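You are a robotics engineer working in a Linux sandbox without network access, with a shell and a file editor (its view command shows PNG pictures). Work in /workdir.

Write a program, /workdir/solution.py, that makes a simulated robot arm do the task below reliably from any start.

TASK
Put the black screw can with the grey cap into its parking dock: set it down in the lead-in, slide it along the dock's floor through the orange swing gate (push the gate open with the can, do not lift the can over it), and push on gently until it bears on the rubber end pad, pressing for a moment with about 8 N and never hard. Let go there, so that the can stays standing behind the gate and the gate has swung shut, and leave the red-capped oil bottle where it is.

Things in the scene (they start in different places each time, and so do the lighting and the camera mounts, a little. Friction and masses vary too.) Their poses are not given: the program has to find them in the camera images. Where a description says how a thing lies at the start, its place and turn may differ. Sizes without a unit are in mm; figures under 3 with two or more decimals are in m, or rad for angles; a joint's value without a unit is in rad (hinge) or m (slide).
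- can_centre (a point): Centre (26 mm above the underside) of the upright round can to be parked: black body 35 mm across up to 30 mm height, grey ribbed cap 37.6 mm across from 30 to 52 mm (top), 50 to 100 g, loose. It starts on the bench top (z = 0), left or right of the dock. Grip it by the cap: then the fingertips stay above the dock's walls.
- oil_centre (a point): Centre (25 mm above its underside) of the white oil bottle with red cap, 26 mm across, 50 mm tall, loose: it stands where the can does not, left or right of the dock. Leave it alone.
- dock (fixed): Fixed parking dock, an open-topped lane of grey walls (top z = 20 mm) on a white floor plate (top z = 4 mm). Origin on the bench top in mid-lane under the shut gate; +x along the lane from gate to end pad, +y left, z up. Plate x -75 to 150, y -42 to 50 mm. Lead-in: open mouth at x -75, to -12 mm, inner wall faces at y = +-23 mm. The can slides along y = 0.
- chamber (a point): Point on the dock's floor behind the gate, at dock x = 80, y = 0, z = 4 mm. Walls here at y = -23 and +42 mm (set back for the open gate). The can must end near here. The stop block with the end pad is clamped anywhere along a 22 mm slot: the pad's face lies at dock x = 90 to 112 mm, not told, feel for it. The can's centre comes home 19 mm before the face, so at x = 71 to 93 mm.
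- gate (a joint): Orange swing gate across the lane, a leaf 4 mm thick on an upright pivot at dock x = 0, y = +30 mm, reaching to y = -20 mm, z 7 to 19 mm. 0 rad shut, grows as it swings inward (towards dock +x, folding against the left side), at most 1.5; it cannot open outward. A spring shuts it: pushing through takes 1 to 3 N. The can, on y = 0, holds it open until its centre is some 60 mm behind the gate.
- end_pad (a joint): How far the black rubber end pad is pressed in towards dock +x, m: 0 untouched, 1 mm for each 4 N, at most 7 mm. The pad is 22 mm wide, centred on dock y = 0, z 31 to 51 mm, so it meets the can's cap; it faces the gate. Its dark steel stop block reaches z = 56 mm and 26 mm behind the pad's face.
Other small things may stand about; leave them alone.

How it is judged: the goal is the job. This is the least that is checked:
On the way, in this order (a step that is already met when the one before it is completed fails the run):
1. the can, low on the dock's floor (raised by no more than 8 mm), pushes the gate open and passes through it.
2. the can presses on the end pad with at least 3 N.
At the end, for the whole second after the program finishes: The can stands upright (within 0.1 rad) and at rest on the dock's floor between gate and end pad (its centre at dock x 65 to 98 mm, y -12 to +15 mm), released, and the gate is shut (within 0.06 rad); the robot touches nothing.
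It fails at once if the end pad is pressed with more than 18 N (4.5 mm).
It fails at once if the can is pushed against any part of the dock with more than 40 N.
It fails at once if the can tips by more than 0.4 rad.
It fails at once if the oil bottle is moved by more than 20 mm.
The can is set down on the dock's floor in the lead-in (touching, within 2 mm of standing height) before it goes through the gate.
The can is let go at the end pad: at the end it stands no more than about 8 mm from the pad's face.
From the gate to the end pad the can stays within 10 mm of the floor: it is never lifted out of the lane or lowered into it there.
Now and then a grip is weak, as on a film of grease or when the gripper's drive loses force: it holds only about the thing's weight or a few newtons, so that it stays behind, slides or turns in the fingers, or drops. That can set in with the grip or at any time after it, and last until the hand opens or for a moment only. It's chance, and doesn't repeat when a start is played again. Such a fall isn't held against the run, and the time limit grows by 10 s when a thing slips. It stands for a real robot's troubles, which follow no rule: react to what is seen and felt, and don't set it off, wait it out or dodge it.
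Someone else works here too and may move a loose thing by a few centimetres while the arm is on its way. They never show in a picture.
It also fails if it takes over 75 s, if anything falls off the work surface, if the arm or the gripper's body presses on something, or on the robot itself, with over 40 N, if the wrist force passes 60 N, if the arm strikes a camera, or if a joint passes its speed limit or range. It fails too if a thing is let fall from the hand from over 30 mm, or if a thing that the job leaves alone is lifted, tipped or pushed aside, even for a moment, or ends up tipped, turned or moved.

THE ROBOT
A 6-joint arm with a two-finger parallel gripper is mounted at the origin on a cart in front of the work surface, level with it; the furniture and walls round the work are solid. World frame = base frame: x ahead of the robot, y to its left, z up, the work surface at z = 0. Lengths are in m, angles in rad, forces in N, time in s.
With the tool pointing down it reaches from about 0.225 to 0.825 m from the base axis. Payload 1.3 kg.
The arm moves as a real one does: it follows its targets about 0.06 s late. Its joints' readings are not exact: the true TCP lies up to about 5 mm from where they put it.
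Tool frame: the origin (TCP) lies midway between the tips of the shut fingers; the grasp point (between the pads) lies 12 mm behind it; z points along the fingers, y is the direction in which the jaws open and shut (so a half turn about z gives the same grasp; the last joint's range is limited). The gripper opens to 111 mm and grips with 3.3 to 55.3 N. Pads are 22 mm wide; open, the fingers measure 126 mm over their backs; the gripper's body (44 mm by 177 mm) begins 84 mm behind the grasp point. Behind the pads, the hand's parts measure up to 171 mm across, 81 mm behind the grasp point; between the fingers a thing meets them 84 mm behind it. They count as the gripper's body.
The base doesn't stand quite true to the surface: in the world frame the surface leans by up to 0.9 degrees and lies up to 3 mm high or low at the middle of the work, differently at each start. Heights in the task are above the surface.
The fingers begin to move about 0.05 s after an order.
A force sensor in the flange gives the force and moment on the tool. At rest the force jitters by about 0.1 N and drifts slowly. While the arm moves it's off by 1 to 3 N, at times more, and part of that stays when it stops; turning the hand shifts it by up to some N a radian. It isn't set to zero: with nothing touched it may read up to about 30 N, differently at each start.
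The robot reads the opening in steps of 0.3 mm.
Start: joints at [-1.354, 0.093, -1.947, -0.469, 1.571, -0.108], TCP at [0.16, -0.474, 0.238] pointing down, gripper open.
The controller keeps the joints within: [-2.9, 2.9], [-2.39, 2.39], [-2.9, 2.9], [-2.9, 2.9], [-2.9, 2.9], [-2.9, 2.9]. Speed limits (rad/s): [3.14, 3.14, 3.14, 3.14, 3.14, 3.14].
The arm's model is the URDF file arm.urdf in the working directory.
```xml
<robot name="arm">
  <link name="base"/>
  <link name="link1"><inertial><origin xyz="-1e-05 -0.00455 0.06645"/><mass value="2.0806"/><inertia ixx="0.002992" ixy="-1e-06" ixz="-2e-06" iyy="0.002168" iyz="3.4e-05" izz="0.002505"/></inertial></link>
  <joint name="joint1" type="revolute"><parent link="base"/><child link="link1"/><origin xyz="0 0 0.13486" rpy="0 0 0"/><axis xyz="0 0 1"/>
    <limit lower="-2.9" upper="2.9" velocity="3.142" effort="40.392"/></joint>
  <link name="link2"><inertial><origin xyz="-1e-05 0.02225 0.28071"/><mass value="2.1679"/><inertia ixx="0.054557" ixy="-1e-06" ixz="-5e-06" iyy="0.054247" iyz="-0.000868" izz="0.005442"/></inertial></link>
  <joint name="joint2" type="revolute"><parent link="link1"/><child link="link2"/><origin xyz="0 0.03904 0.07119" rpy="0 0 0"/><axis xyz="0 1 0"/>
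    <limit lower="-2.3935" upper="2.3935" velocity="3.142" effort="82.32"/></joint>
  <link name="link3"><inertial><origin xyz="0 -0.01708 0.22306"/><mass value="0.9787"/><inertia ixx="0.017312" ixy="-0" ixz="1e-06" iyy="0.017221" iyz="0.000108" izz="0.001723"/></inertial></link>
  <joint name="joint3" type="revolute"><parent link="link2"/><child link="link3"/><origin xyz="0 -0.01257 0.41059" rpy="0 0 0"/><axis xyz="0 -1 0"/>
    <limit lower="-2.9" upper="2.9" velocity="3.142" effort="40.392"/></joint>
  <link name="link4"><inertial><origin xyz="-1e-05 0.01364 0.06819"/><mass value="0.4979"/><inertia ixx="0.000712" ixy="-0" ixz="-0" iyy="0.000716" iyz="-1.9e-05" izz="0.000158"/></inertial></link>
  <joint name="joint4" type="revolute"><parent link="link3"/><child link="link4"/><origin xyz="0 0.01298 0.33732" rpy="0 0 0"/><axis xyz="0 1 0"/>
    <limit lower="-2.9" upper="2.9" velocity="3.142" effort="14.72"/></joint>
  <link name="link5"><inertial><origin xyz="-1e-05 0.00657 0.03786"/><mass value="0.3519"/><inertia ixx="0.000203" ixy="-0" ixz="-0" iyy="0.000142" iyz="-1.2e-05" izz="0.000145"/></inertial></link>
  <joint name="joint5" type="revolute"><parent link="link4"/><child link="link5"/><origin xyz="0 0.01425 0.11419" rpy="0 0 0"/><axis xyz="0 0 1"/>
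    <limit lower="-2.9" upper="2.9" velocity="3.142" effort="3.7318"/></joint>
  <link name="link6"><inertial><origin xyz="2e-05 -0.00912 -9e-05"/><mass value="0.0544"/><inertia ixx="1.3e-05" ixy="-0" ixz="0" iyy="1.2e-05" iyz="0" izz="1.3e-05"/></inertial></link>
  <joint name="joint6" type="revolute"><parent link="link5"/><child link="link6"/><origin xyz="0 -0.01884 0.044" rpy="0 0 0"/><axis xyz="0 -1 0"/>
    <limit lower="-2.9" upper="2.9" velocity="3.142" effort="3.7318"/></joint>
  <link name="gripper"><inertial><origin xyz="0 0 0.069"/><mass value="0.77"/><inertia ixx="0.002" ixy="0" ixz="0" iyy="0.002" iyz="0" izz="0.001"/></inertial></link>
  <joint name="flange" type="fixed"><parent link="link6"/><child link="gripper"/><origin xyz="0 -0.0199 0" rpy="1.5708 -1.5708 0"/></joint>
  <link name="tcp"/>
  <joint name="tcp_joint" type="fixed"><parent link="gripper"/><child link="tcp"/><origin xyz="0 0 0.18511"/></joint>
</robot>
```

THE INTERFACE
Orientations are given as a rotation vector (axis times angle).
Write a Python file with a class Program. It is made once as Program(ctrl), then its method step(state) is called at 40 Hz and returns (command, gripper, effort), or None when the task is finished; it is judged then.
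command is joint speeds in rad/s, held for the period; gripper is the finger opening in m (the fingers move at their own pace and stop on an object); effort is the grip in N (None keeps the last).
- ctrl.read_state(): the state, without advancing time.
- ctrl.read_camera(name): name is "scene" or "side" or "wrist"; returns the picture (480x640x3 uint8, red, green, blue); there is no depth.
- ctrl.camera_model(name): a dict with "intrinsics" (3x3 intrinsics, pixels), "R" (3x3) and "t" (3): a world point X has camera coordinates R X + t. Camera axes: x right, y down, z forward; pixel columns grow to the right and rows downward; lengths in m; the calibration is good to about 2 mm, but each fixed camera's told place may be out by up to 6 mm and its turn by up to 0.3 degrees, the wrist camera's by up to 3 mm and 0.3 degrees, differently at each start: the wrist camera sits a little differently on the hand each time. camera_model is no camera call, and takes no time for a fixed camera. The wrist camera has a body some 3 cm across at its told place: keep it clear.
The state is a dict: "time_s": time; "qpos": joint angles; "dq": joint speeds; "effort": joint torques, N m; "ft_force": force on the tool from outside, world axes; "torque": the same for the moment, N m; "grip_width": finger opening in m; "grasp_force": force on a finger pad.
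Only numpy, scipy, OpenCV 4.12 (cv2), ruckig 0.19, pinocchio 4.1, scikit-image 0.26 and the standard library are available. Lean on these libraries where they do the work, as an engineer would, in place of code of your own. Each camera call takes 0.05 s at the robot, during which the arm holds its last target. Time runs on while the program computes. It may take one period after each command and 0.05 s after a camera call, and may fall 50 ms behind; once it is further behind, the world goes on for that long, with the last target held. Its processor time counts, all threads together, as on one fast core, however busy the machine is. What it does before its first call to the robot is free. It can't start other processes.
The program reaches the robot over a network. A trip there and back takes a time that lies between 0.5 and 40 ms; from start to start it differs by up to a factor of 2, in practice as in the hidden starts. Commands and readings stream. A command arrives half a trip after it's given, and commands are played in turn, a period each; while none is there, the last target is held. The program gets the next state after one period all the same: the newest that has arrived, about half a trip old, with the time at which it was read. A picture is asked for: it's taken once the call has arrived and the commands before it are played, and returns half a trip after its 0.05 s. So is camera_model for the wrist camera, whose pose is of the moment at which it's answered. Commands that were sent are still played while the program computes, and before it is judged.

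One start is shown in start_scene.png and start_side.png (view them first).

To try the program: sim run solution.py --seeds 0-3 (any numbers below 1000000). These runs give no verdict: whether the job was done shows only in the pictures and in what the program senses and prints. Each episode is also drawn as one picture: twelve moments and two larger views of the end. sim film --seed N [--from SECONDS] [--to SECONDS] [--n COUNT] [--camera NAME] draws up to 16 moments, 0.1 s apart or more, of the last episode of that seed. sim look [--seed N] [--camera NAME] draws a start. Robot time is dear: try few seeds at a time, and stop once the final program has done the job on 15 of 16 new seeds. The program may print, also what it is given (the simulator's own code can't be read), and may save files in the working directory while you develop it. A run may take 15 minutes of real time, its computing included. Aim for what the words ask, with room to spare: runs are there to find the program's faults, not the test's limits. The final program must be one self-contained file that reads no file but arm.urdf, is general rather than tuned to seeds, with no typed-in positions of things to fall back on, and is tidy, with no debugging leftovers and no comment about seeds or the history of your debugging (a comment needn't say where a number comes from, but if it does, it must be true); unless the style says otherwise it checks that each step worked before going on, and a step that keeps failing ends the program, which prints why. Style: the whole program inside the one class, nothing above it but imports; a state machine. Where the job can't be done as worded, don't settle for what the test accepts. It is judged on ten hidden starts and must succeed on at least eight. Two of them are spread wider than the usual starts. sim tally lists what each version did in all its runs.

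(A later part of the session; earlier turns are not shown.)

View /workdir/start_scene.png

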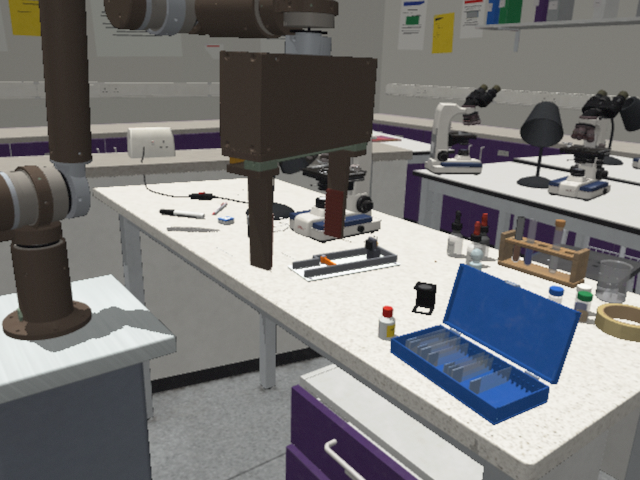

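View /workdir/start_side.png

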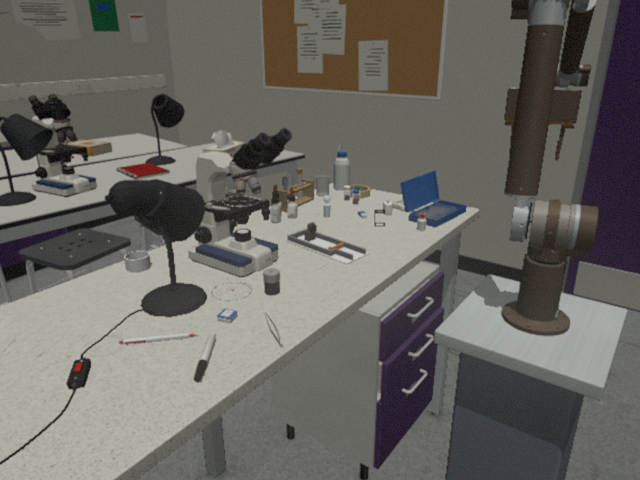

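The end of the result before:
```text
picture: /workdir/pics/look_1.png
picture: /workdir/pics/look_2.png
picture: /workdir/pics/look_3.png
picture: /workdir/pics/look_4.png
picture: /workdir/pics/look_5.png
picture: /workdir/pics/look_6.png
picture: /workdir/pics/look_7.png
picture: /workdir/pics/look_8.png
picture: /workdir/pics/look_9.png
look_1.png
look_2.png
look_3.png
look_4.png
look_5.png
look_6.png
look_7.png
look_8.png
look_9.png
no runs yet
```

```bash
cd /workdir; python -c "
import cv2,numpy as np
I=[cv2.imread(f'pics/look_{i}.png') for i in range(1,10)]
print([i.shape for i in I])
cv2.imwrite('m.png',np.vstack([np.hstack(I[0:2]),np.hstack(I[2:4]),np.hstack(I[4:6]),np.hstack(I[6:8])]))"
```

View /workdir/m.png

View /workdir/pics/look_9.png

```text
[(480, 640, 3), (480, 640, 3), (480, 640, 3), (480, 640, 3), (480, 640, 3), (480, 640, 3), (480, 640, 3), (480, 640, 3), (480, 640, 3)]
```

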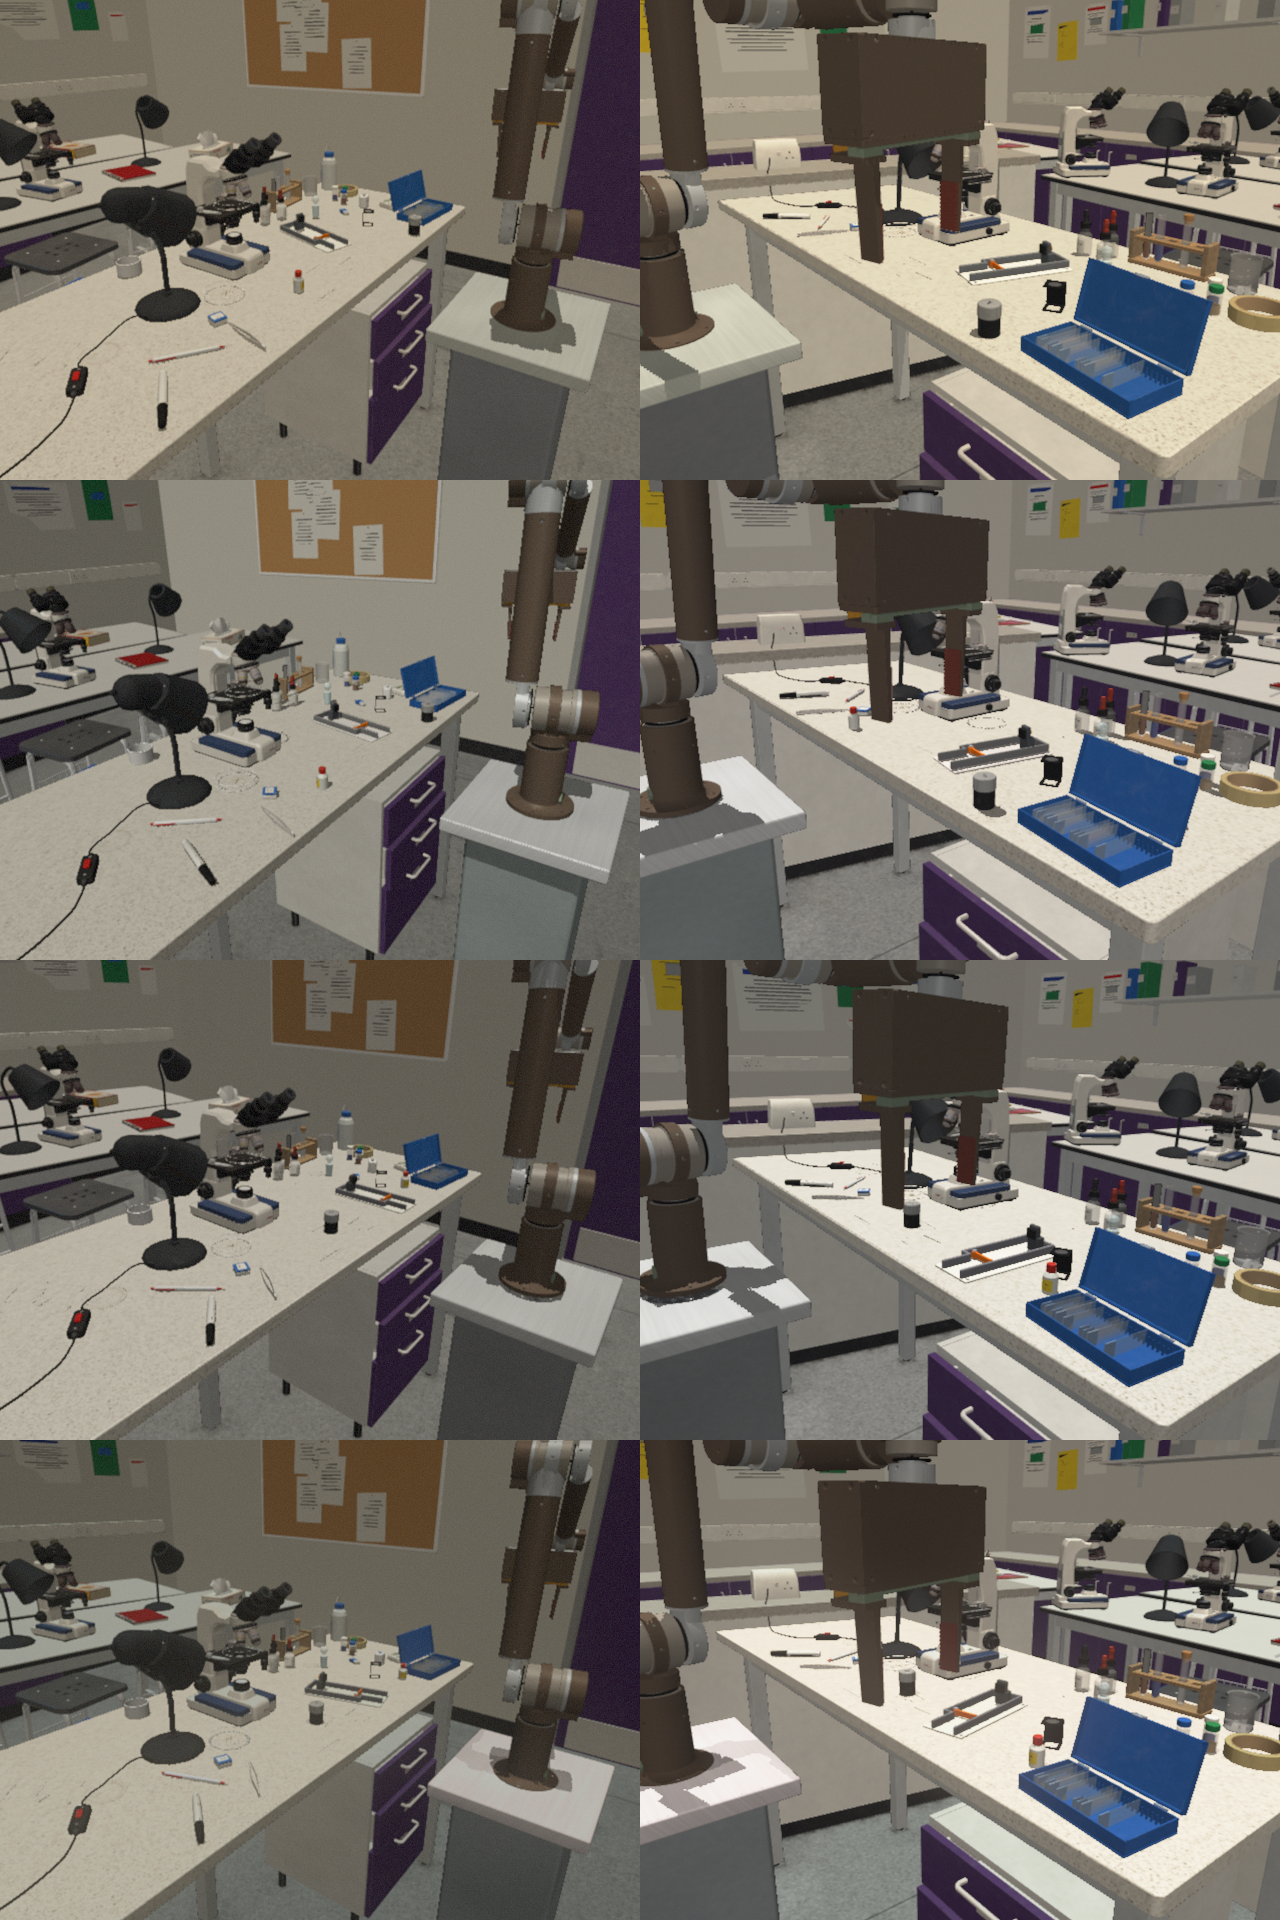

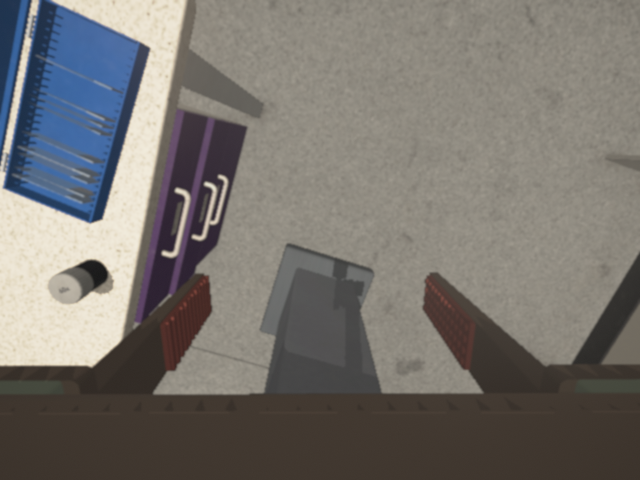

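```bash
cd /workdir; mkdir -p dev data; cat > dev/p0.py <<'E'
import numpy as np, pinocchio as pin
class Program:
    def __init__(s,c):
        np.set_printoptions(precision=4,suppress=True)
        st=c.read_state(); print(st)
        m=pin.buildModelFromUrdf('arm.urdf'); d=m.createData()
        pin.framesForwardKinematics(m,d,np.array(st['qpos'])); T=d.oMf[m.getFrameId('tcp')]; print(T)
        for n in ('scene','side','wrist'):
            k=c.camera_model(n); R=np.array(k['R']);t=np.array(k['t']);print(n,k,'pos',-R.T@t)
        print(T.rotation.T@R.T, T.rotation.T@(-R.T@t-T.translation))
    def step(s,st): return None
E
sim run dev/p0.py --seeds 1
```

```text
seed 1: ran (1.3 s)
  peaks (forces smoothed over 0.04 s; joint_speed as a share of its limit): {'wrist_N': 0.58, 'joint_speed': 0.01}
  printed:
    {'time_s': 0.0, 'qpos': array([-1.3579,  0.1044, -1.9483, -0.4589,  1.5649, -0.1076]), 'dq': array([ 0.0003, -0.0133,  0.0235, -0.0342,  0.018 ,  0.0036]), 'effort': array([  0.138 , -10.6742,  11.4951,  -1.849 ,   0.0084,   0.0063]), 'ft_force': array([ 0.6859, -5.3276, -2.2929]), 'torque': array([0.019 , 0.0034, 0.0134]), 'grasp_force': 0.0, 'grip_width': 0.11121600000000001}
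      R =
      0.315004  -0.949031 -0.0106157
       -0.9488  -0.315164  0.0212192
    -0.0234834 0.00338808  -0.999718
      p = 0.155726 -0.47246 0.230666
    
    scene {'intrinsics': array([[549.4764,   0.    , 316.0608],
           [  0.    , 549.4764, 238.8998],
           [  0.    ,   0.    ,   1.    ]]), 'R': array([[ 0.7893, -0.6139, -0.0126],
           [-0.1834, -0.2161, -0.959 ],
           [ 0.5861,  0.7592, -0.2831]]), 't': array([-0.4517,  0.151 ,  0.8631])} pos [-0.1216 -0.9     0.3835]
    side {'intrinsics': array([[502.3101,   0.    , 320.8221],
           [  0.    , 502.3101, 238.0456],
           [  0.    ,   0.    ,   1.    ]]), 'R': array([[-0.833 , -0.5533,  0.0038],
           [-0.2132,  0.3146, -0.925 ],
           [ 0.5106, -0.7713, -0.3801]]), 't': array([0.422 , 0.1686, 1.0597])} pos [-0.1536  0.9978  0.5571]
    wrist {'intrinsics': array([[337.794 ,   0.    , 314.8942],
           [  0.    , 337.794 , 236.7665],
           [  0.    ,   0.    ,   1.    ]]), 'R': array([[-0.9487, -0.3161,  0.0026],
           [-0.3031,  0.912 ,  0.2764],
           [-0.0897,  0.2614, -0.961 ]]), 't': array([0.0004, 0.443 , 0.5358])} pos [ 0.1828 -0.5439  0.3925]
    [[ 0.001  -0.9673 -0.2537]
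     [ 1.      0.0012 -0.0005]
     [ 0.0008 -0.2537  0.9673]] [ 0.0725 -0.0026 -0.1636]
1 run
```

```bash
cd /workdir; cat > dev/bp.py <<'E'
import numpy as np, cv2
cams={'scene':(np.array([[549.4764,0,316.0608],[0,549.4764,238.8998],[0,0,1]]),np.array([[ 0.7893, -0.6139, -0.0126],[-0.1834, -0.2161, -0.959 ],[ 0.5861,  0.7592, -0.2831]]),np.array([-0.4517,  0.151 ,  0.8631])),
'side':(np.array([[502.3101,0,320.8221],[0,502.3101,238.0456],[0,0,1]]),np.array([[-0.833 , -0.5533,  0.0038],[-0.2132,  0.3146, -0.925 ],[ 0.5106, -0.7713, -0.3801]]),np.array([0.422 , 0.1686, 1.0597]))}
def ray(n,u,v):
    K,R,t=cams[n]; return -R.T@t, R.T@np.linalg.solve(K,[u,v,1])
def bp(n,u,v,z=0):
    o,d=ray(n,u,v); return (o+d*(z-o[2])/d[2]).round(3)
def tri(a,b):
    o1,d1=ray('side',*a);o2,d2=ray('scene',*b); s=np.linalg.lstsq(np.c_[d1,-d2],o2-o1,rcond=None)[0]; return (o1+s[0]*d1).round(3),(o2+s[1]*d2).round(3)
print('can',bp('scene',349,333),'oil',bp('side',298,291),'gate',bp('scene',355,266,.015),'stop',bp('scene',406,256))
print('micro base',bp('side',243,277),bp('side',268,262),bp('side',183,262),'lamp',bp('side',168,305),'box',bp('scene',381,352),bp('scene',425,330),bp('scene',490,416),'loupe',bp('scene',413,310))
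print('eyepiece',[bp('side',275,138,z) for z in (.2,.25,.3,.35)])
print('lamp',[bp('side',190,220,z) for z in (.15,.2,.25,.3)])
print('lid',[bp('scene',450,260,z) for z in (.08,.1,.12)])
print('edge',bp('scene',80,203),bp('scene',515,455))
E
python dev/bp.py; python -c "
import cv2
a=cv2.imread('pics/look_1.png')[100:340,80:480];b=cv2.imread('pics/look_2.png')[120:360,220:620]
import numpy as np
cv2.imwrite('m.png',cv2.resize(np.vstack([a,b]),None,fx=3,fy=3,interpolation=cv2.INTER_CUBIC))"
```

View /workdir/m.png

```text
can [ 0.394 -0.313  0.   ] oil [0.46  0.166 0.   ] gate [ 0.582 -0.116  0.015] stop [ 0.742 -0.106  0.   ]
micro base [0.614 0.184 0.   ] [0.618 0.082 0.   ] [0.801 0.206 0.   ] lamp [0.659 0.378 0.   ] box [ 0.389 -0.389  0.   ] [ 0.493 -0.381  0.   ] [ 0.378 -0.581  0.   ] loupe [ 0.535 -0.316 -0.   ]
eyepiece [array([ 0.991, -0.428,  0.2  ]), array([ 0.831, -0.229,  0.25 ]), array([ 0.671, -0.029,  0.3  ]), array([0.51 , 0.171, 0.35 ])]
lamp [array([0.707, 0.25 , 0.15 ]), array([0.601, 0.342, 0.2  ]), array([0.496, 0.434, 0.25 ]), array([0.39 , 0.526, 0.3  ])]
lid [array([ 0.603, -0.335,  0.08 ]), array([ 0.555, -0.372,  0.1  ]), array([ 0.508, -0.41 ,  0.12 ])]
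edge [0.34  0.949 0.   ] [ 0.34  -0.639  0.   ]
```

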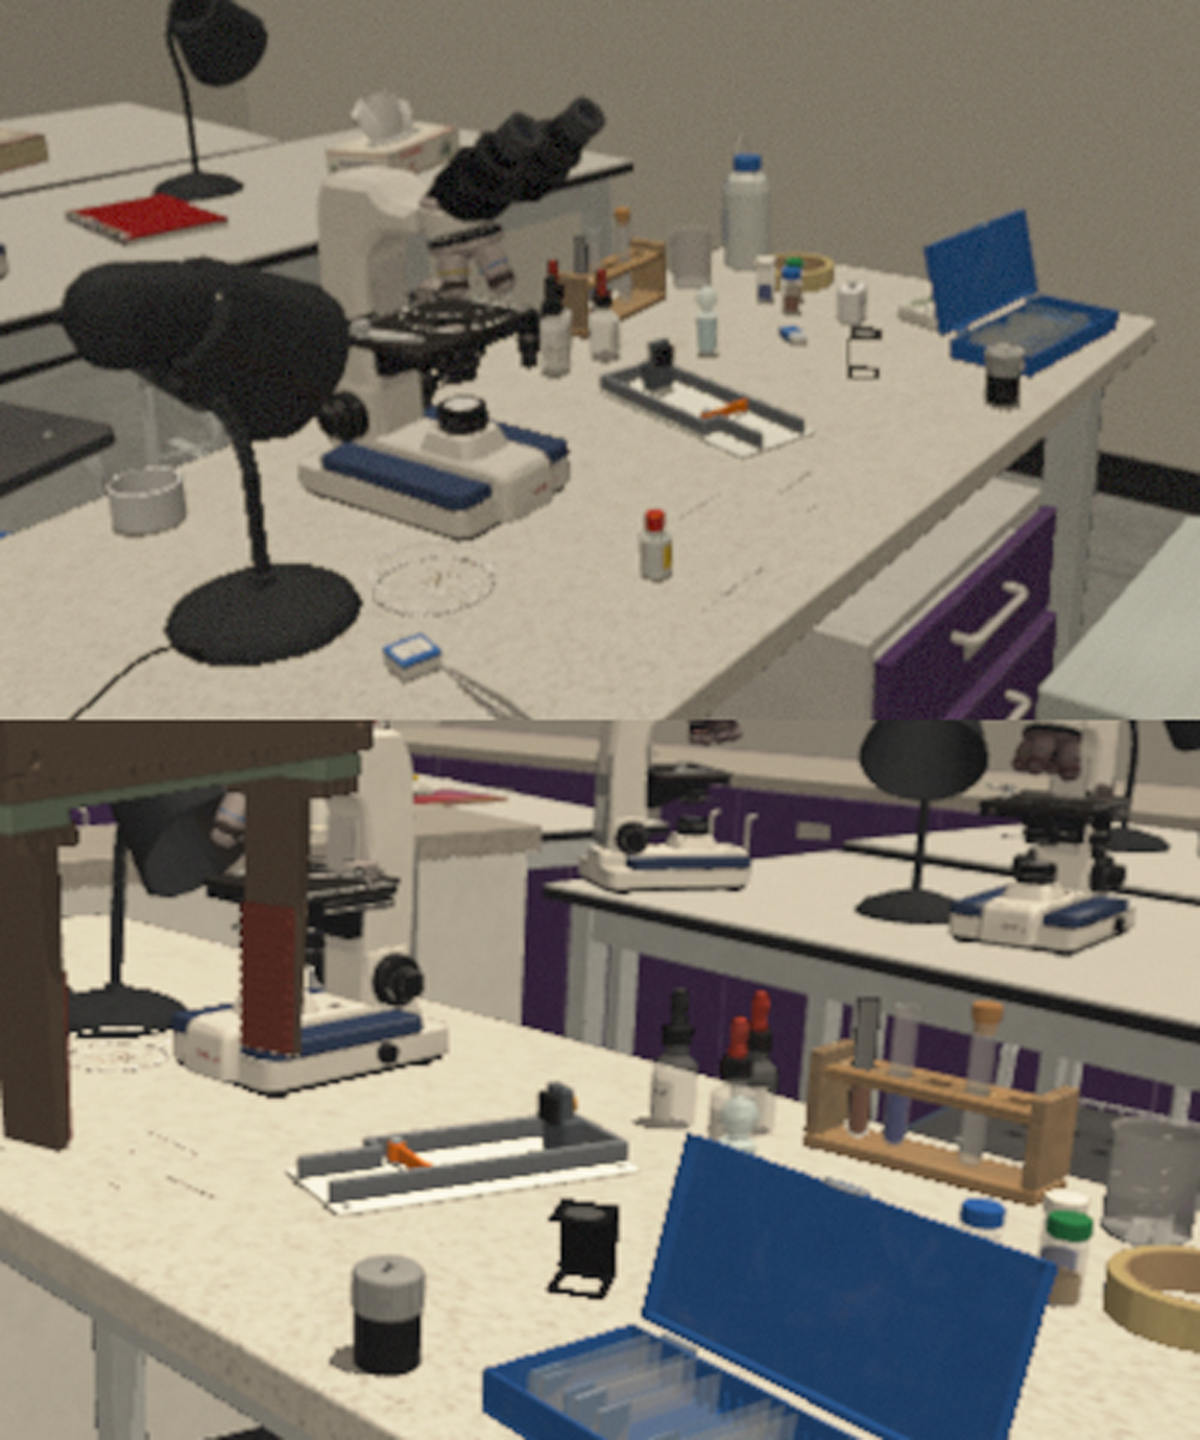

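```bash
cd /workdir; cat > dev/p1.py <<'E'
import numpy as np, pinocchio as pin, pickle, cv2, time
from scipy.spatial.transform import Rotation as Rot
class Program:
    def __init__(s,c):
        np.set_printoptions(precision=4,suppress=True)
        s.c=c; s.m=pin.buildModelFromUrdf('arm.urdf'); s.d=s.m.createData(); s.f=s.m.getFrameId('tcp')
        s.g=s.run(); s.log=[]; s.shots=[]; s.w=0.111
    def fk(s,q):
        pin.framesForwardKinematics(s.m,s.d,q); return s.d.oMf[s.f].copy()
    def ik(s,p,q):
        R=Rot.from_euler('ZY',[p[3],-p[4]]).as_matrix()@np.diag([1,-1,-1.])
        for i in range(30):
            T=s.fk(q); e=np.r_[p[:3]-T.translation,pin.log3(R@T.rotation.T)]
            if np.abs(e).max()<1e-6: break
            J=pin.computeFrameJacobian(s.m,s.d,q,s.f,pin.LOCAL_WORLD_ALIGNED)
            dq=np.linalg.solve(J,e); q=q+dq*min(1,0.3/np.abs(dq).max())
        return q
    def mv(s,p,T):
        q0=s.q.copy(); q1=s.ik(np.array(p),q0); n=int(T*40)
        for i in range(1,n+1):
            u=i/n; q=q0+(q1-q0)*(10*u**3-15*u**4+6*u**5); v=(q-s.q)*40; s.q=q; yield v
        for i in range(16): yield np.zeros(6)
    def shot(s):
        im=s.c.read_camera('wrist'); k=s.c.camera_model('wrist'); st=s.c.read_state()
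        T=s.fk(st['qpos']); R=k['R'];t=k['t']
        print(st['time_s'],'mount',T.rotation.T@(-R.T@t-T.translation),pin.log3(T.rotation.T@R.T),'qerr',st['qpos']-s.q,'F',st['ft_force'])
        s.shots.append((im,k,st)); return im,k
    def run(s):
        for i in range(10): yield np.zeros(6)
        s.q=s.st['qpos'].copy(); s.shot()
        yield from s.mv([0.30,-0.07,0.27,0,0.52],2.0)
        im,k=s.shot()
        h=cv2.cvtColor(im,cv2.COLOR_RGB2HSV); M=((h[...,0]>7)&(h[...,0]<20)&(h[...,1]>170)&(h[...,2]>90)).astype(np.uint8)
        n,l,stt,cen=cv2.connectedComponentsWithStats(M); best=None
        for i in np.argsort(-stt[1:,4])+1:
            d=k['R'].T@np.linalg.solve(k['intrinsics'],[*cen[i],1]); o=-k['R'].T@k['t']; P=o+d*(0.015-o[2])/d[2]
            if 0.4<P[0]<0.65 and -0.25<P[1]<0.05: best=P;break
        print('gate',best)
        if best is not None:
            yield from s.mv([best[0]-0.02,best[1],0.12,0,0.15],1.8); s.shot()
            yield from s.mv([best[0]-0.04,best[1],0.075,0,0.0],1.0); s.shot()
        pickle.dump((s.shots,s.log),open('data/p1_%d.pkl'%(abs(s.shots[0][1]['intrinsics'][0,0])*1000),'wb'))
    def step(s,st):
        s.st=st; s.log.append((st,getattr(s,'q',None)))
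        v=next(s.g,None)
        return None if v is None else (v,s.w,None)
E
sim run dev/p1.py --seeds 1-3; ls data pics
```

```text
seed 1: ran (4.06 s)
  peaks (forces smoothed over 0.04 s; joint_speed as a share of its limit): {'wrist_N': 1.36, 'joint_speed': 0.24}
  printed:
    0.3083 mount [ 0.0725 -0.0026 -0.1635] [-0.2011 -0.2021  1.5603] qerr [ 0.0001 -0.0005  0.0006 -0.0007  0.     -0.    ] F [ 0.8711 -4.5837 -1.6671]
    2.7583 mount [ 0.0725 -0.0026 -0.1636] [-0.2008 -0.2019  1.5603] qerr [ 0.0068 -0.0131  0.0018 -0.0105  0.0057 -0.0009] F [-0.8235  2.6114  0.6468]
    gate None
seed 2: ran (7.77 s)
  peaks (forces smoothed over 0.04 s; joint_speed as a share of its limit): {'wrist_N': 2.01, 'joint_speed': 0.35}
  printed:
    0.3083 mount [ 0.0725 -0.0026 -0.1636] [-0.2008 -0.2019  1.5603] qerr [ 0.0002 -0.0015  0.0019 -0.0025  0.0001 -0.    ] F [-0.1371 -1.8805 -7.3962]
    2.7583 mount [ 0.0725 -0.0026 -0.1636] [-0.2008 -0.2019  1.5603] qerr [-0.0034 -0.0137  0.008  -0.0114 -0.006  -0.0003] F [-0.9936  1.0028 -7.0967]
    gate [ 0.505  -0.1365  0.015 ]
    5.0167 mount [ 0.0725 -0.0026 -0.1636] [-0.2008 -0.2019  1.5603] qerr [-0.0028 -0.0098  0.0081 -0.012  -0.0056  0.0001] F [-0.887   1.5872 -8.6616]
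    6.475 mount [ 0.0725 -0.0026 -0.1636] [-0.2008 -0.2019  1.5603] qerr [-0.0041 -0.0123  0.0084 -0.0116 -0.0044  0.    ] F [-0.4629  0.8806 -8.2955]
seed 3: ran (7.77 s)
  peaks (forces smoothed over 0.04 s; joint_speed as a share of its limit): {'wrist_N': 2.03, 'joint_speed': 0.33}; upsets: ['can was moved 25 mm at 4.0 s']
  printed:
    0.3083 mount [ 0.0725 -0.0025 -0.1634] [-0.2014 -0.2021  1.5603] qerr [ 0.0003 -0.0014  0.0019 -0.0024  0.     -0.    ] F [2.8053 0.1856 0.6441]
    2.7583 mount [ 0.0725 -0.0026 -0.1636] [-0.2008 -0.2019  1.5603] qerr [-0.0053 -0.0144  0.0078 -0.0112 -0.0061  0.    ] F [ 0.2009  0.3705 -0.9604]
    gate [ 0.4554 -0.1969  0.015 ]
    5.0167 mount [ 0.0725 -0.0026 -0.1636] [-0.2008 -0.202   1.5603] qerr [-0.0035 -0.0098  0.0075 -0.0118 -0.0056  0.    ] F [ 0.1436  0.4318 -1.2433]
    6.4667 mount [ 0.0725 -0.0026 -0.1636] [-0.2008 -0.2019  1.5603] qerr [-0.004  -0.0123  0.0084 -0.0115 -0.0043 -0.    ] F [ 0.5914  0.8132 -0.2195]
seed 1 drawn, picture: /workdir/pics/film_4_1.png
seed 2 drawn, picture: /workdir/pics/film_4_2.png
seed 3 drawn, picture: /workdir/pics/film_4_3.png
3 run
data:
p1_337793.pkl

pics:
film_4_1.png
film_4_2.png
film_4_3.png
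look_1.png
look_2.png
look_3.png
look_4.png
look_5.png
look_6.png
look_7.png
look_8.png
look_9.png
```

```bash
cd /workdir; cat > dev/a1.py <<'E'
import pickle,numpy as np,cv2
np.set_printoptions(precision=4,suppress=True,linewidth=200)
S,L=pickle.load(open('data/p1_337793.pkl','rb'))
q0=np.array([-1.354, 0.093, -1.947, -0.469, 1.571, -0.108])
for i,(st,q) in enumerate(L):
    if i<14 or i%5==0: print(i,round(st['time_s'],3),st['qpos']-(q0 if q is None else q),st['dq'].round(2),st['ft_force'].round(2))
cv2.imwrite('m.png',np.vstack([np.hstack([s[0] for s in S[:2]]),np.hstack([s[0] for s in S[2:]])])[...,::-1])
E
python dev/a1.py
```

View /workdir/m.png

View /workdir/pics/film_4_2.png

```text
0 0.0 [ 0.0046  0.011  -0.0069  0.0096  0.005   0.0004] [ 0.   -0.04  0.05 -0.06 -0.02 -0.  ] [-0.22 -1.81 -7.68]
1 0.025 [ 0.0047  0.0103 -0.0061  0.0085  0.0049  0.0004] [ 0.   -0.    0.01 -0.    0.01  0.  ] [-0.3  -2.49 -6.55]
2 0.05 [ 0.0047  0.0107 -0.0066  0.0092  0.0052  0.0004] [-0.    0.03 -0.05  0.06  0.02 -0.  ] [-0.26 -1.83 -7.41]
3 0.075 [ 0.0046  0.0117 -0.0079  0.0108  0.0055  0.0004] [-0.    0.04 -0.05  0.06  0.01 -0.  ] [-0.29 -1.89 -9.33]
4 0.1 [ 0.0046  0.0122 -0.0085  0.0116  0.0055  0.0004] [-0.    0.    0.   -0.   -0.01 -0.  ] [ -0.36  -1.69 -10.68]
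5 0.125 [ 0.0046  0.0117 -0.0078  0.0108  0.0055  0.0004] [ 0.   -0.03  0.04 -0.06  0.    0.  ] [-0.3  -1.45 -9.5 ]
6 0.15 [ 0.0047  0.0108 -0.0067  0.0093  0.0055  0.0004] [ 0.   -0.03  0.04 -0.05 -0.    0.  ] [-0.46 -1.72 -7.57]
7 0.175 [ 0.0047  0.0104 -0.0062  0.0087  0.0056  0.0004] [-0.    0.   -0.01  0.01  0.01 -0.  ] [ 0.01 -2.32 -6.31]
8 0.2 [ 0.0047  0.011  -0.0069  0.0096  0.0057  0.0004] [-0.    0.04 -0.04  0.06 -0.01  0.  ] [-0.41 -1.95 -7.9 ]
9 0.225 [ 0.0046  0.0118 -0.008   0.011   0.0055  0.0004] [-0.01  0.03 -0.03  0.04 -0.    0.  ] [-0.17 -1.32 -9.  ]
10 0.25 [ 0.0045  0.0121 -0.0083  0.0114  0.0055  0.0004] [-0.01 -0.    0.02 -0.02 -0.   -0.  ] [ 0.17 -2.02 -9.83]
11 0.333 [ 0.0002 -0.0013  0.0017 -0.0022  0.0002  0.    ] [-0.    0.02 -0.03  0.04 -0.    0.  ] [ 0.1  -2.13 -7.51]
12 0.358 [-0.     -0.0005  0.0009 -0.0009  0.      0.0001] [-0.01  0.03 -0.04  0.05 -0.    0.  ] [-0.38 -2.04 -8.65]
13 0.383 [-0.0004  0.0003  0.0004  0.0001 -0.0001  0.0002] [-0.    0.01 -0.01  0.01 -0.01  0.  ] [-0.44 -1.59 -9.78]
15 0.433 [-0.0015  0.0007  0.0029 -0.0009 -0.0006  0.001 ] [ 0.01 -0.03  0.04 -0.05  0.01  0.  ] [-0.16 -2.11 -8.51]
20 0.558 [-0.0107  0.0061  0.0099 -0.0003 -0.0066  0.0036] [ 0.02 -0.14 -0.03 -0.11  0.   -0.06] [ 0.04 -1.76 -8.99]
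25 0.683 [-0.0245  0.0069  0.0187 -0.0021 -0.0215  0.0084] [ 0.2  -0.26 -0.2  -0.09  0.57 -0.14] [-1.52 -2.41 -7.75]
30 0.808 [-0.0264  0.01    0.0246 -0.0004 -0.0124  0.0122] [ 0.33 -0.39 -0.31 -0.16  0.05 -0.2 ] [ 0.02 -2.18 -6.33]
35 0.933 [-0.0315  0.0155  0.0304  0.0028 -0.0212  0.0163] [ 0.46 -0.51 -0.43 -0.22  0.24 -0.27] [-0.76 -2.81 -8.32]
40 1.058 [-0.0359  0.0202  0.0354  0.0052 -0.0234  0.0195] [ 0.57 -0.63 -0.53 -0.27  0.23 -0.35] [-0.75 -2.45 -7.35]
45 1.183 [-0.0389  0.0231  0.0388  0.0069 -0.0248  0.0217] [ 0.64 -0.71 -0.6  -0.31  0.25 -0.4 ] [-1.42 -2.52 -8.72]
50 1.308 [-0.0389  0.0239  0.0403  0.0078 -0.0256  0.0228] [ 0.7  -0.75 -0.64 -0.33  0.27 -0.42] [-0.04 -2.25 -8.31]
55 1.433 [-0.031   0.0223  0.0398  0.0076 -0.0256  0.0225] [ 0.76 -0.75 -0.64 -0.32  0.29 -0.43] [ 0.51 -0.79 -9.35]
60 1.558 [-0.0288  0.0184  0.0371  0.0065 -0.025   0.0194] [ 0.64 -0.69 -0.59 -0.3   0.23 -0.4 ] [-0.5   1.56 -8.45]
65 1.683 [-0.024   0.0128  0.0328  0.0045 -0.023   0.0166] [ 0.55 -0.61 -0.52 -0.26  0.23 -0.34] [-0.58  0.36 -8.42]
70 1.808 [-0.0182  0.0059  0.0272  0.0018 -0.021   0.0131] [ 0.43 -0.48 -0.41 -0.21  0.17 -0.27] [-0.23  1.29 -8.82]
75 1.933 [-0.0118 -0.0014  0.0209 -0.0012 -0.0187  0.0091] [ 0.3  -0.34 -0.28 -0.15  0.12 -0.19] [-2.56  1.02 -7.86]
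80 2.058 [-0.0062 -0.0093  0.0149 -0.005  -0.0143  0.0051] [ 0.16 -0.23 -0.17 -0.1   0.09 -0.11] [-0.95  0.24 -8.6 ]
85 2.183 [-0.0033 -0.0247  0.0103 -0.0086 -0.0102  0.0019] [ 0.05 -0.21 -0.06 -0.04  0.04 -0.05] [-0.88  1.75 -7.81]
90 2.308 [-0.0036 -0.0238  0.0077 -0.01   -0.0076 -0.0001] [ 0.    0.   -0.01 -0.01 -0.02 -0.01] [-1.46  1.08 -7.64]
95 2.433 [-0.0033 -0.0225  0.008  -0.0114 -0.0067 -0.0003] [-0.    0.04 -0.01  0.01 -0.01 -0.  ] [-1.51  0.9  -7.52]
100 2.558 [-0.0034 -0.018   0.0079 -0.0113 -0.0066 -0.0003] [ 0.    0.03 -0.01  0.01  0.01 -0.  ] [-1.32  0.99 -7.61]
105 2.683 [-0.0034 -0.0149  0.0079 -0.0113 -0.0061 -0.0003] [ 0.    0.02 -0.    0.01 -0.01 -0.  ] [-1.81  1.04 -7.33]
110 2.858 [-0.0037 -0.0142  0.0073 -0.0109 -0.0057 -0.0005] [-0.    0.02  0.   -0.01  0.   -0.  ] [-1.54  0.97 -7.42]
115 2.983 [-0.0068 -0.0204  0.0016 -0.0094 -0.0023 -0.002 ] [ 0.01  0.13  0.   -0.05 -0.02  0.03] [-1.54  0.86 -7.3 ]
120 3.108 [-0.0096 -0.0297 -0.0069 -0.0057 -0.0009 -0.0032] [ 0.07  0.32  0.15 -0.11 -0.07  0.05] [-1.64  1.32 -7.69]
125 3.233 [-0.012  -0.0405 -0.0097 -0.0033  0.0019 -0.0049] [ 0.11  0.54  0.22 -0.16 -0.13  0.08] [-1.73 -0.14 -7.64]
130 3.358 [-0.014  -0.0484 -0.0133 -0.0007  0.0045 -0.0065] [ 0.17  0.81  0.31 -0.23 -0.17  0.12] [-2.18  1.16 -6.51]
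135 3.483 [-0.0173 -0.0415 -0.017   0.0043  0.0063 -0.0076] [ 0.12  0.82  0.28 -0.29 -0.29  0.14] [-2.21  1.46 -8.77]
140 3.608 [-0.0197 -0.0464 -0.0171  0.0031  0.0078 -0.0085] [ 0.22  1.03  0.41 -0.29 -0.22  0.16] [-1.83  0.69 -6.94]
145 3.733 [-0.02   -0.0464 -0.017   0.0036  0.008  -0.0086] [ 0.22  1.04  0.42 -0.31 -0.25  0.16] [-1.71  0.12 -7.28]
150 3.858 [-0.0193 -0.0424 -0.0154  0.0028  0.0075 -0.0081] [ 0.21  0.99  0.39 -0.29 -0.23  0.15] [-1.04  0.2  -6.1 ]
155 3.983 [-0.0178 -0.0349 -0.0124  0.001   0.0061 -0.007 ] [ 0.18  0.86  0.34 -0.25 -0.2   0.14] [ 0.3   1.86 -7.9 ]
160 4.108 [-0.0157 -0.0249 -0.0086 -0.0016  0.0041 -0.0056] [ 0.15  0.67  0.27 -0.2  -0.15  0.11] [-1.03  0.7  -7.55]
165 4.233 [-0.0132 -0.0136 -0.0043 -0.0046  0.0017 -0.0039] [ 0.1   0.46  0.18 -0.14 -0.11  0.07] [-0.87  1.05 -7.85]
170 4.358 [-0.0103 -0.0031 -0.0001 -0.0075 -0.0008 -0.0022] [ 0.06  0.22  0.09 -0.06 -0.07  0.04] [-0.98  0.7  -8.51]
175 4.483 [-0.0069 -0.0018  0.0046 -0.0108 -0.0037 -0.0007] [ 0.03  0.01  0.05 -0.03 -0.02  0.02] [-1.06  1.22 -7.81]
180 4.608 [-0.003  -0.0025  0.0073 -0.012  -0.0049 -0.0002] [ 0.03 -0.   -0.    0.    0.01 -0.  ] [-0.77  0.61 -7.65]
185 4.733 [-0.003  -0.0027  0.0073 -0.0118 -0.0054 -0.0001] [ 0.01 -0.01 -0.    0.   -0.02 -0.  ] [-0.14  0.99 -7.85]
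190 4.858 [-0.0029 -0.0061  0.0078 -0.012  -0.0059 -0.0002] [ 0.   -0.03  0.01  0.01  0.01 -0.  ] [-0.14  0.72 -8.46]
195 5.042 [-0.0028 -0.0102  0.0081 -0.012  -0.0056  0.0001] [-0.   -0.01 -0.    0.   -0.02 -0.01] [-1.15  1.17 -8.62]
200 5.167 [-0.0031 -0.0129  0.0078 -0.0141 -0.0045 -0.0001] [-0.    0.   -0.    0.01 -0.03 -0.01] [-0.72  0.81 -8.53]
205 5.292 [-0.0043 -0.0206  0.0075 -0.0186 -0.0026 -0.0003] [-0.01 -0.    0.02  0.08 -0.06  0.  ] [-0.83  1.51 -8.23]
210 5.417 [-0.0062 -0.0253  0.0077 -0.0196 -0.0014 -0.0005] [ 0.01  0.13  0.01  0.14 -0.1   0.01] [-1.65  1.65 -7.41]
215 5.542 [-0.0065 -0.0235  0.0069 -0.0195 -0.0003 -0.0006] [ 0.02  0.16  0.02  0.15 -0.11  0.01] [-1.67  0.79 -7.28]
220 5.667 [-0.006  -0.0202  0.0069 -0.0182 -0.0008 -0.0005] [ 0.02  0.14  0.02  0.14 -0.1   0.01] [-0.24  0.51 -8.66]
225 5.792 [-0.0052 -0.0167  0.0073 -0.0158 -0.0023 -0.0003] [ 0.01  0.09  0.02  0.1  -0.07  0.01] [-0.47  1.48 -8.43]
230 5.917 [-0.0045 -0.0136  0.0078 -0.0131 -0.0015 -0.0001] [0.01 0.04 0.01 0.04 0.02 0.01] [-1.    0.85 -8.01]
235 6.042 [-0.004  -0.0123  0.0082 -0.0118  0.0033  0.    ] [ 0.01  0.    0.    0.   -0.09 -0.  ] [-0.26  1.69 -8.11]
240 6.167 [-0.004  -0.0123  0.0084 -0.0117 -0.0007  0.    ] [ 0.  0.  0.  0. -0.  0.] [-0.45  1.1  -8.05]
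245 6.292 [-0.004  -0.0123  0.0084 -0.0116 -0.0028  0.    ] [ 0.   -0.   -0.    0.01 -0.01 -0.  ] [-0.31  0.97 -7.95]
250 6.417 [-0.004  -0.0123  0.0084 -0.0116 -0.004   0.    ] [-0. -0. -0.  0. -0. -0.] [-0.09  0.77 -8.29]
```

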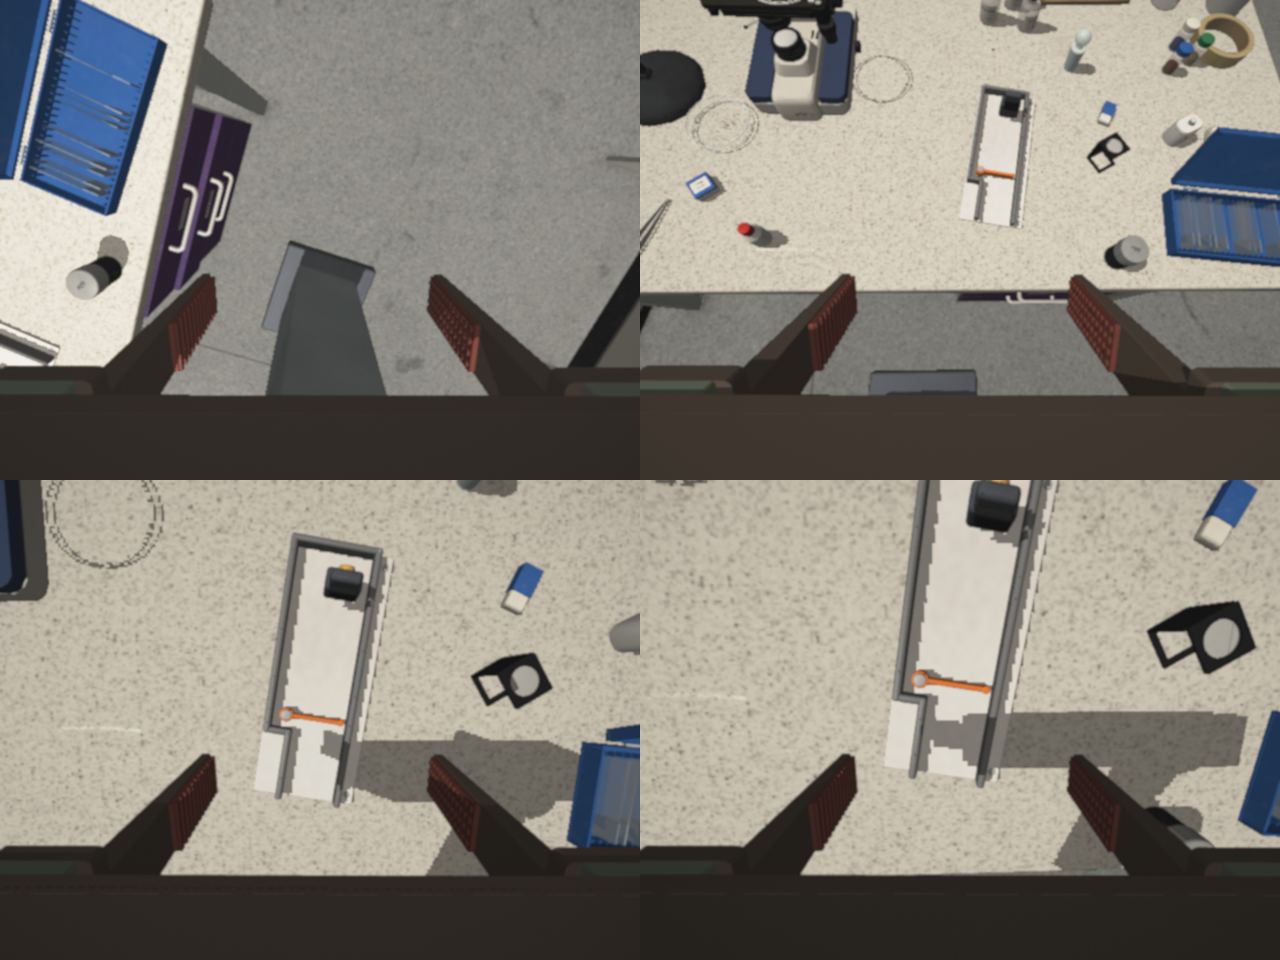

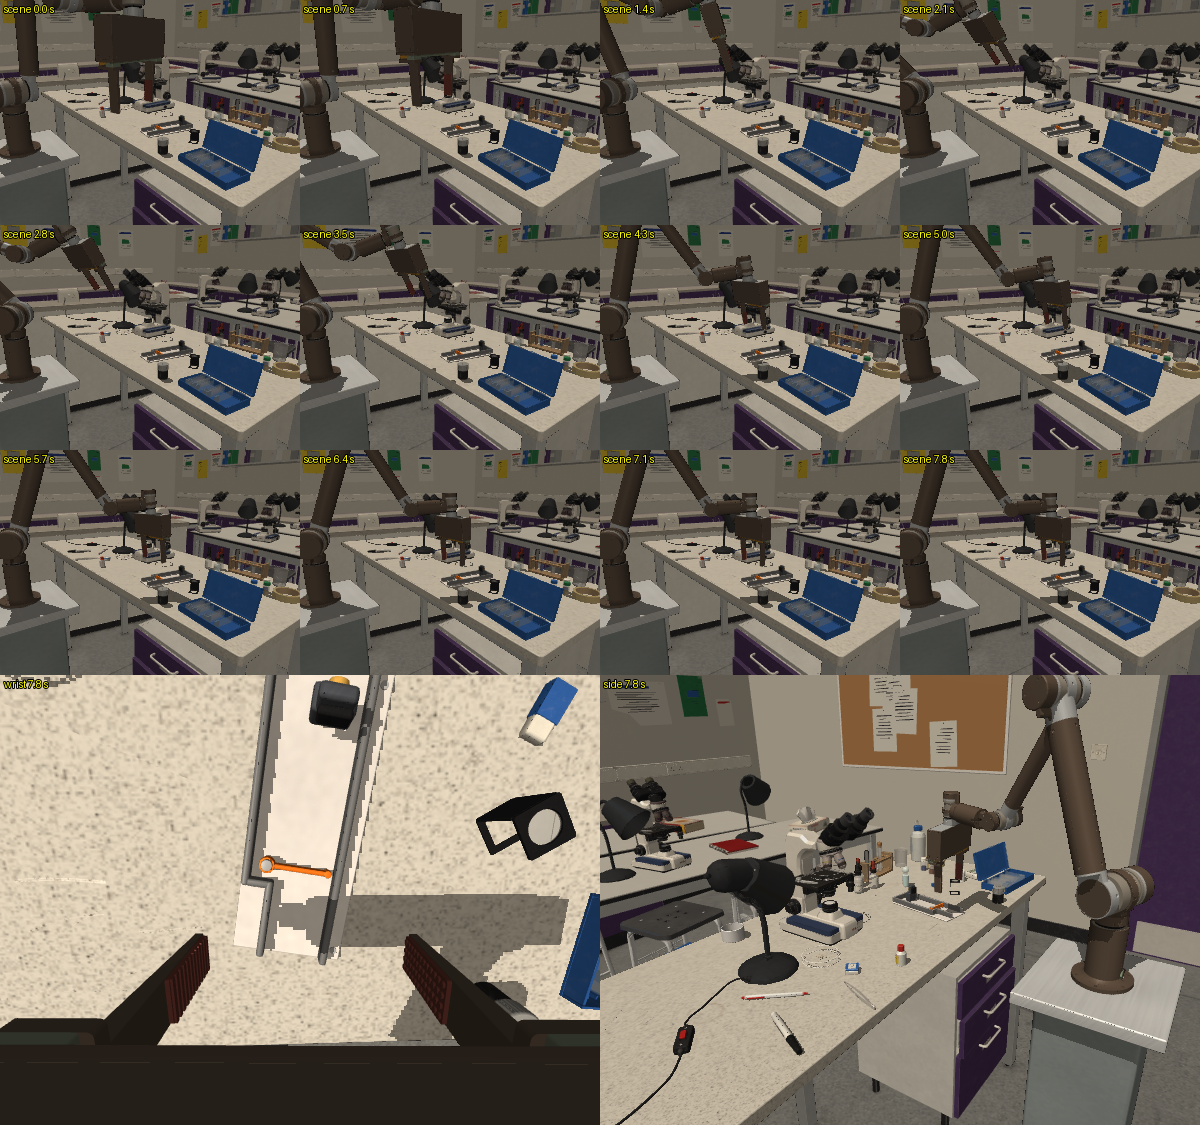

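```bash
cd /workdir; python -c "import matplotlib; print(matplotlib.__version__)"; cat > dev/plot.py <<'E'
import numpy as np,cv2
def plot(panels,t,fn='m.png',W=1400,H=200):
    out=[]
    cols=[(200,0,0),(0,150,0),(0,0,220),(0,0,0),(200,0,200),(0,160,200)]
    for name,Y in panels:
        Y=np.asarray(Y,float).reshape(len(t),-1); im=np.full((H,W,3),255,np.uint8); lo,hi=np.nanmin(Y),np.nanmax(Y)+1e-9
        X=60+(t-t[0])/(t[-1]-t[0])*(W-70)
        for v in np.linspace(lo,hi,5):
            y=int(H-15-(v-lo)/(hi-lo)*(H-30)); cv2.line(im,(60,y),(W,y),(220,220,220)); cv2.putText(im,'%.4g'%v,(0,y),0,.38,(0,0,0))
        for s in np.arange(np.ceil(t[0]),t[-1]):
            x=int(60+(s-t[0])/(t[-1]-t[0])*(W-70)); cv2.line(im,(x,0),(x,H),(220,220,220)); cv2.putText(im,'%d'%s,(x,H-2),0,.35,(0,0,0))
        for j in range(Y.shape[1]):
            ok=np.isfinite(Y[:,j]); cv2.polylines(im,[np.c_[X,H-15-(Y[:,j]-lo)/(hi-lo)*(H-30)][ok].astype(np.int32)],False,cols[j],1,cv2.LINE_AA)
        cv2.putText(im,name,(70,12),0,.5,(0,0,0)); out.append(im)
    cv2.imwrite(fn,np.vstack(out))
E
cat > dev/a2.py <<'E'
import pickle,numpy as np,pinocchio as pin
from plot import plot
S,L=pickle.load(open('data/p1_337793.pkl','rb')); L=L[11:]
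t=np.array([s['time_s'] for s,q in L]);Q=np.array([s['qpos'] for s,q in L]);C=np.array([q for s,q in L]);E=np.array([s['effort'] for s,q in L]);D=np.array([s['dq'] for s,q in L])
C=C-C[0]+np.array([-1.354, 0.093, -1.947, -0.469, 1.571, -0.108])
Cd=np.array([np.interp(np.arange(len(t))-1.6,np.arange(len(t)),C[:,j]) for j in range(6)]).T
m=pin.buildModelFromUrdf('arm.urdf');d=m.createData();G=np.array([pin.computeGeneralizedGravity(m,d,q).copy() for q in Q])
plot([('err123',(Q-Cd)[:,:3]),('err456',(Q-Cd)[:,3:]),('dq123',D[:,:3]),('dq456',D[:,3:]),('tau-g',(E-G)[:,:3]),('tau-g',(E-G)[:,3:]),('g',G)],t)
E
python dev/a2.py
```

View /workdir/m.png

```text
Traceback (most recent call last):
  File "<string>", line 1, in <module>
    import matplotlib; print(matplotlib.__version__)
    ^^^^^^^^^^^^^^^^^
ModuleNotFoundError: No module named 'matplotlib'
```

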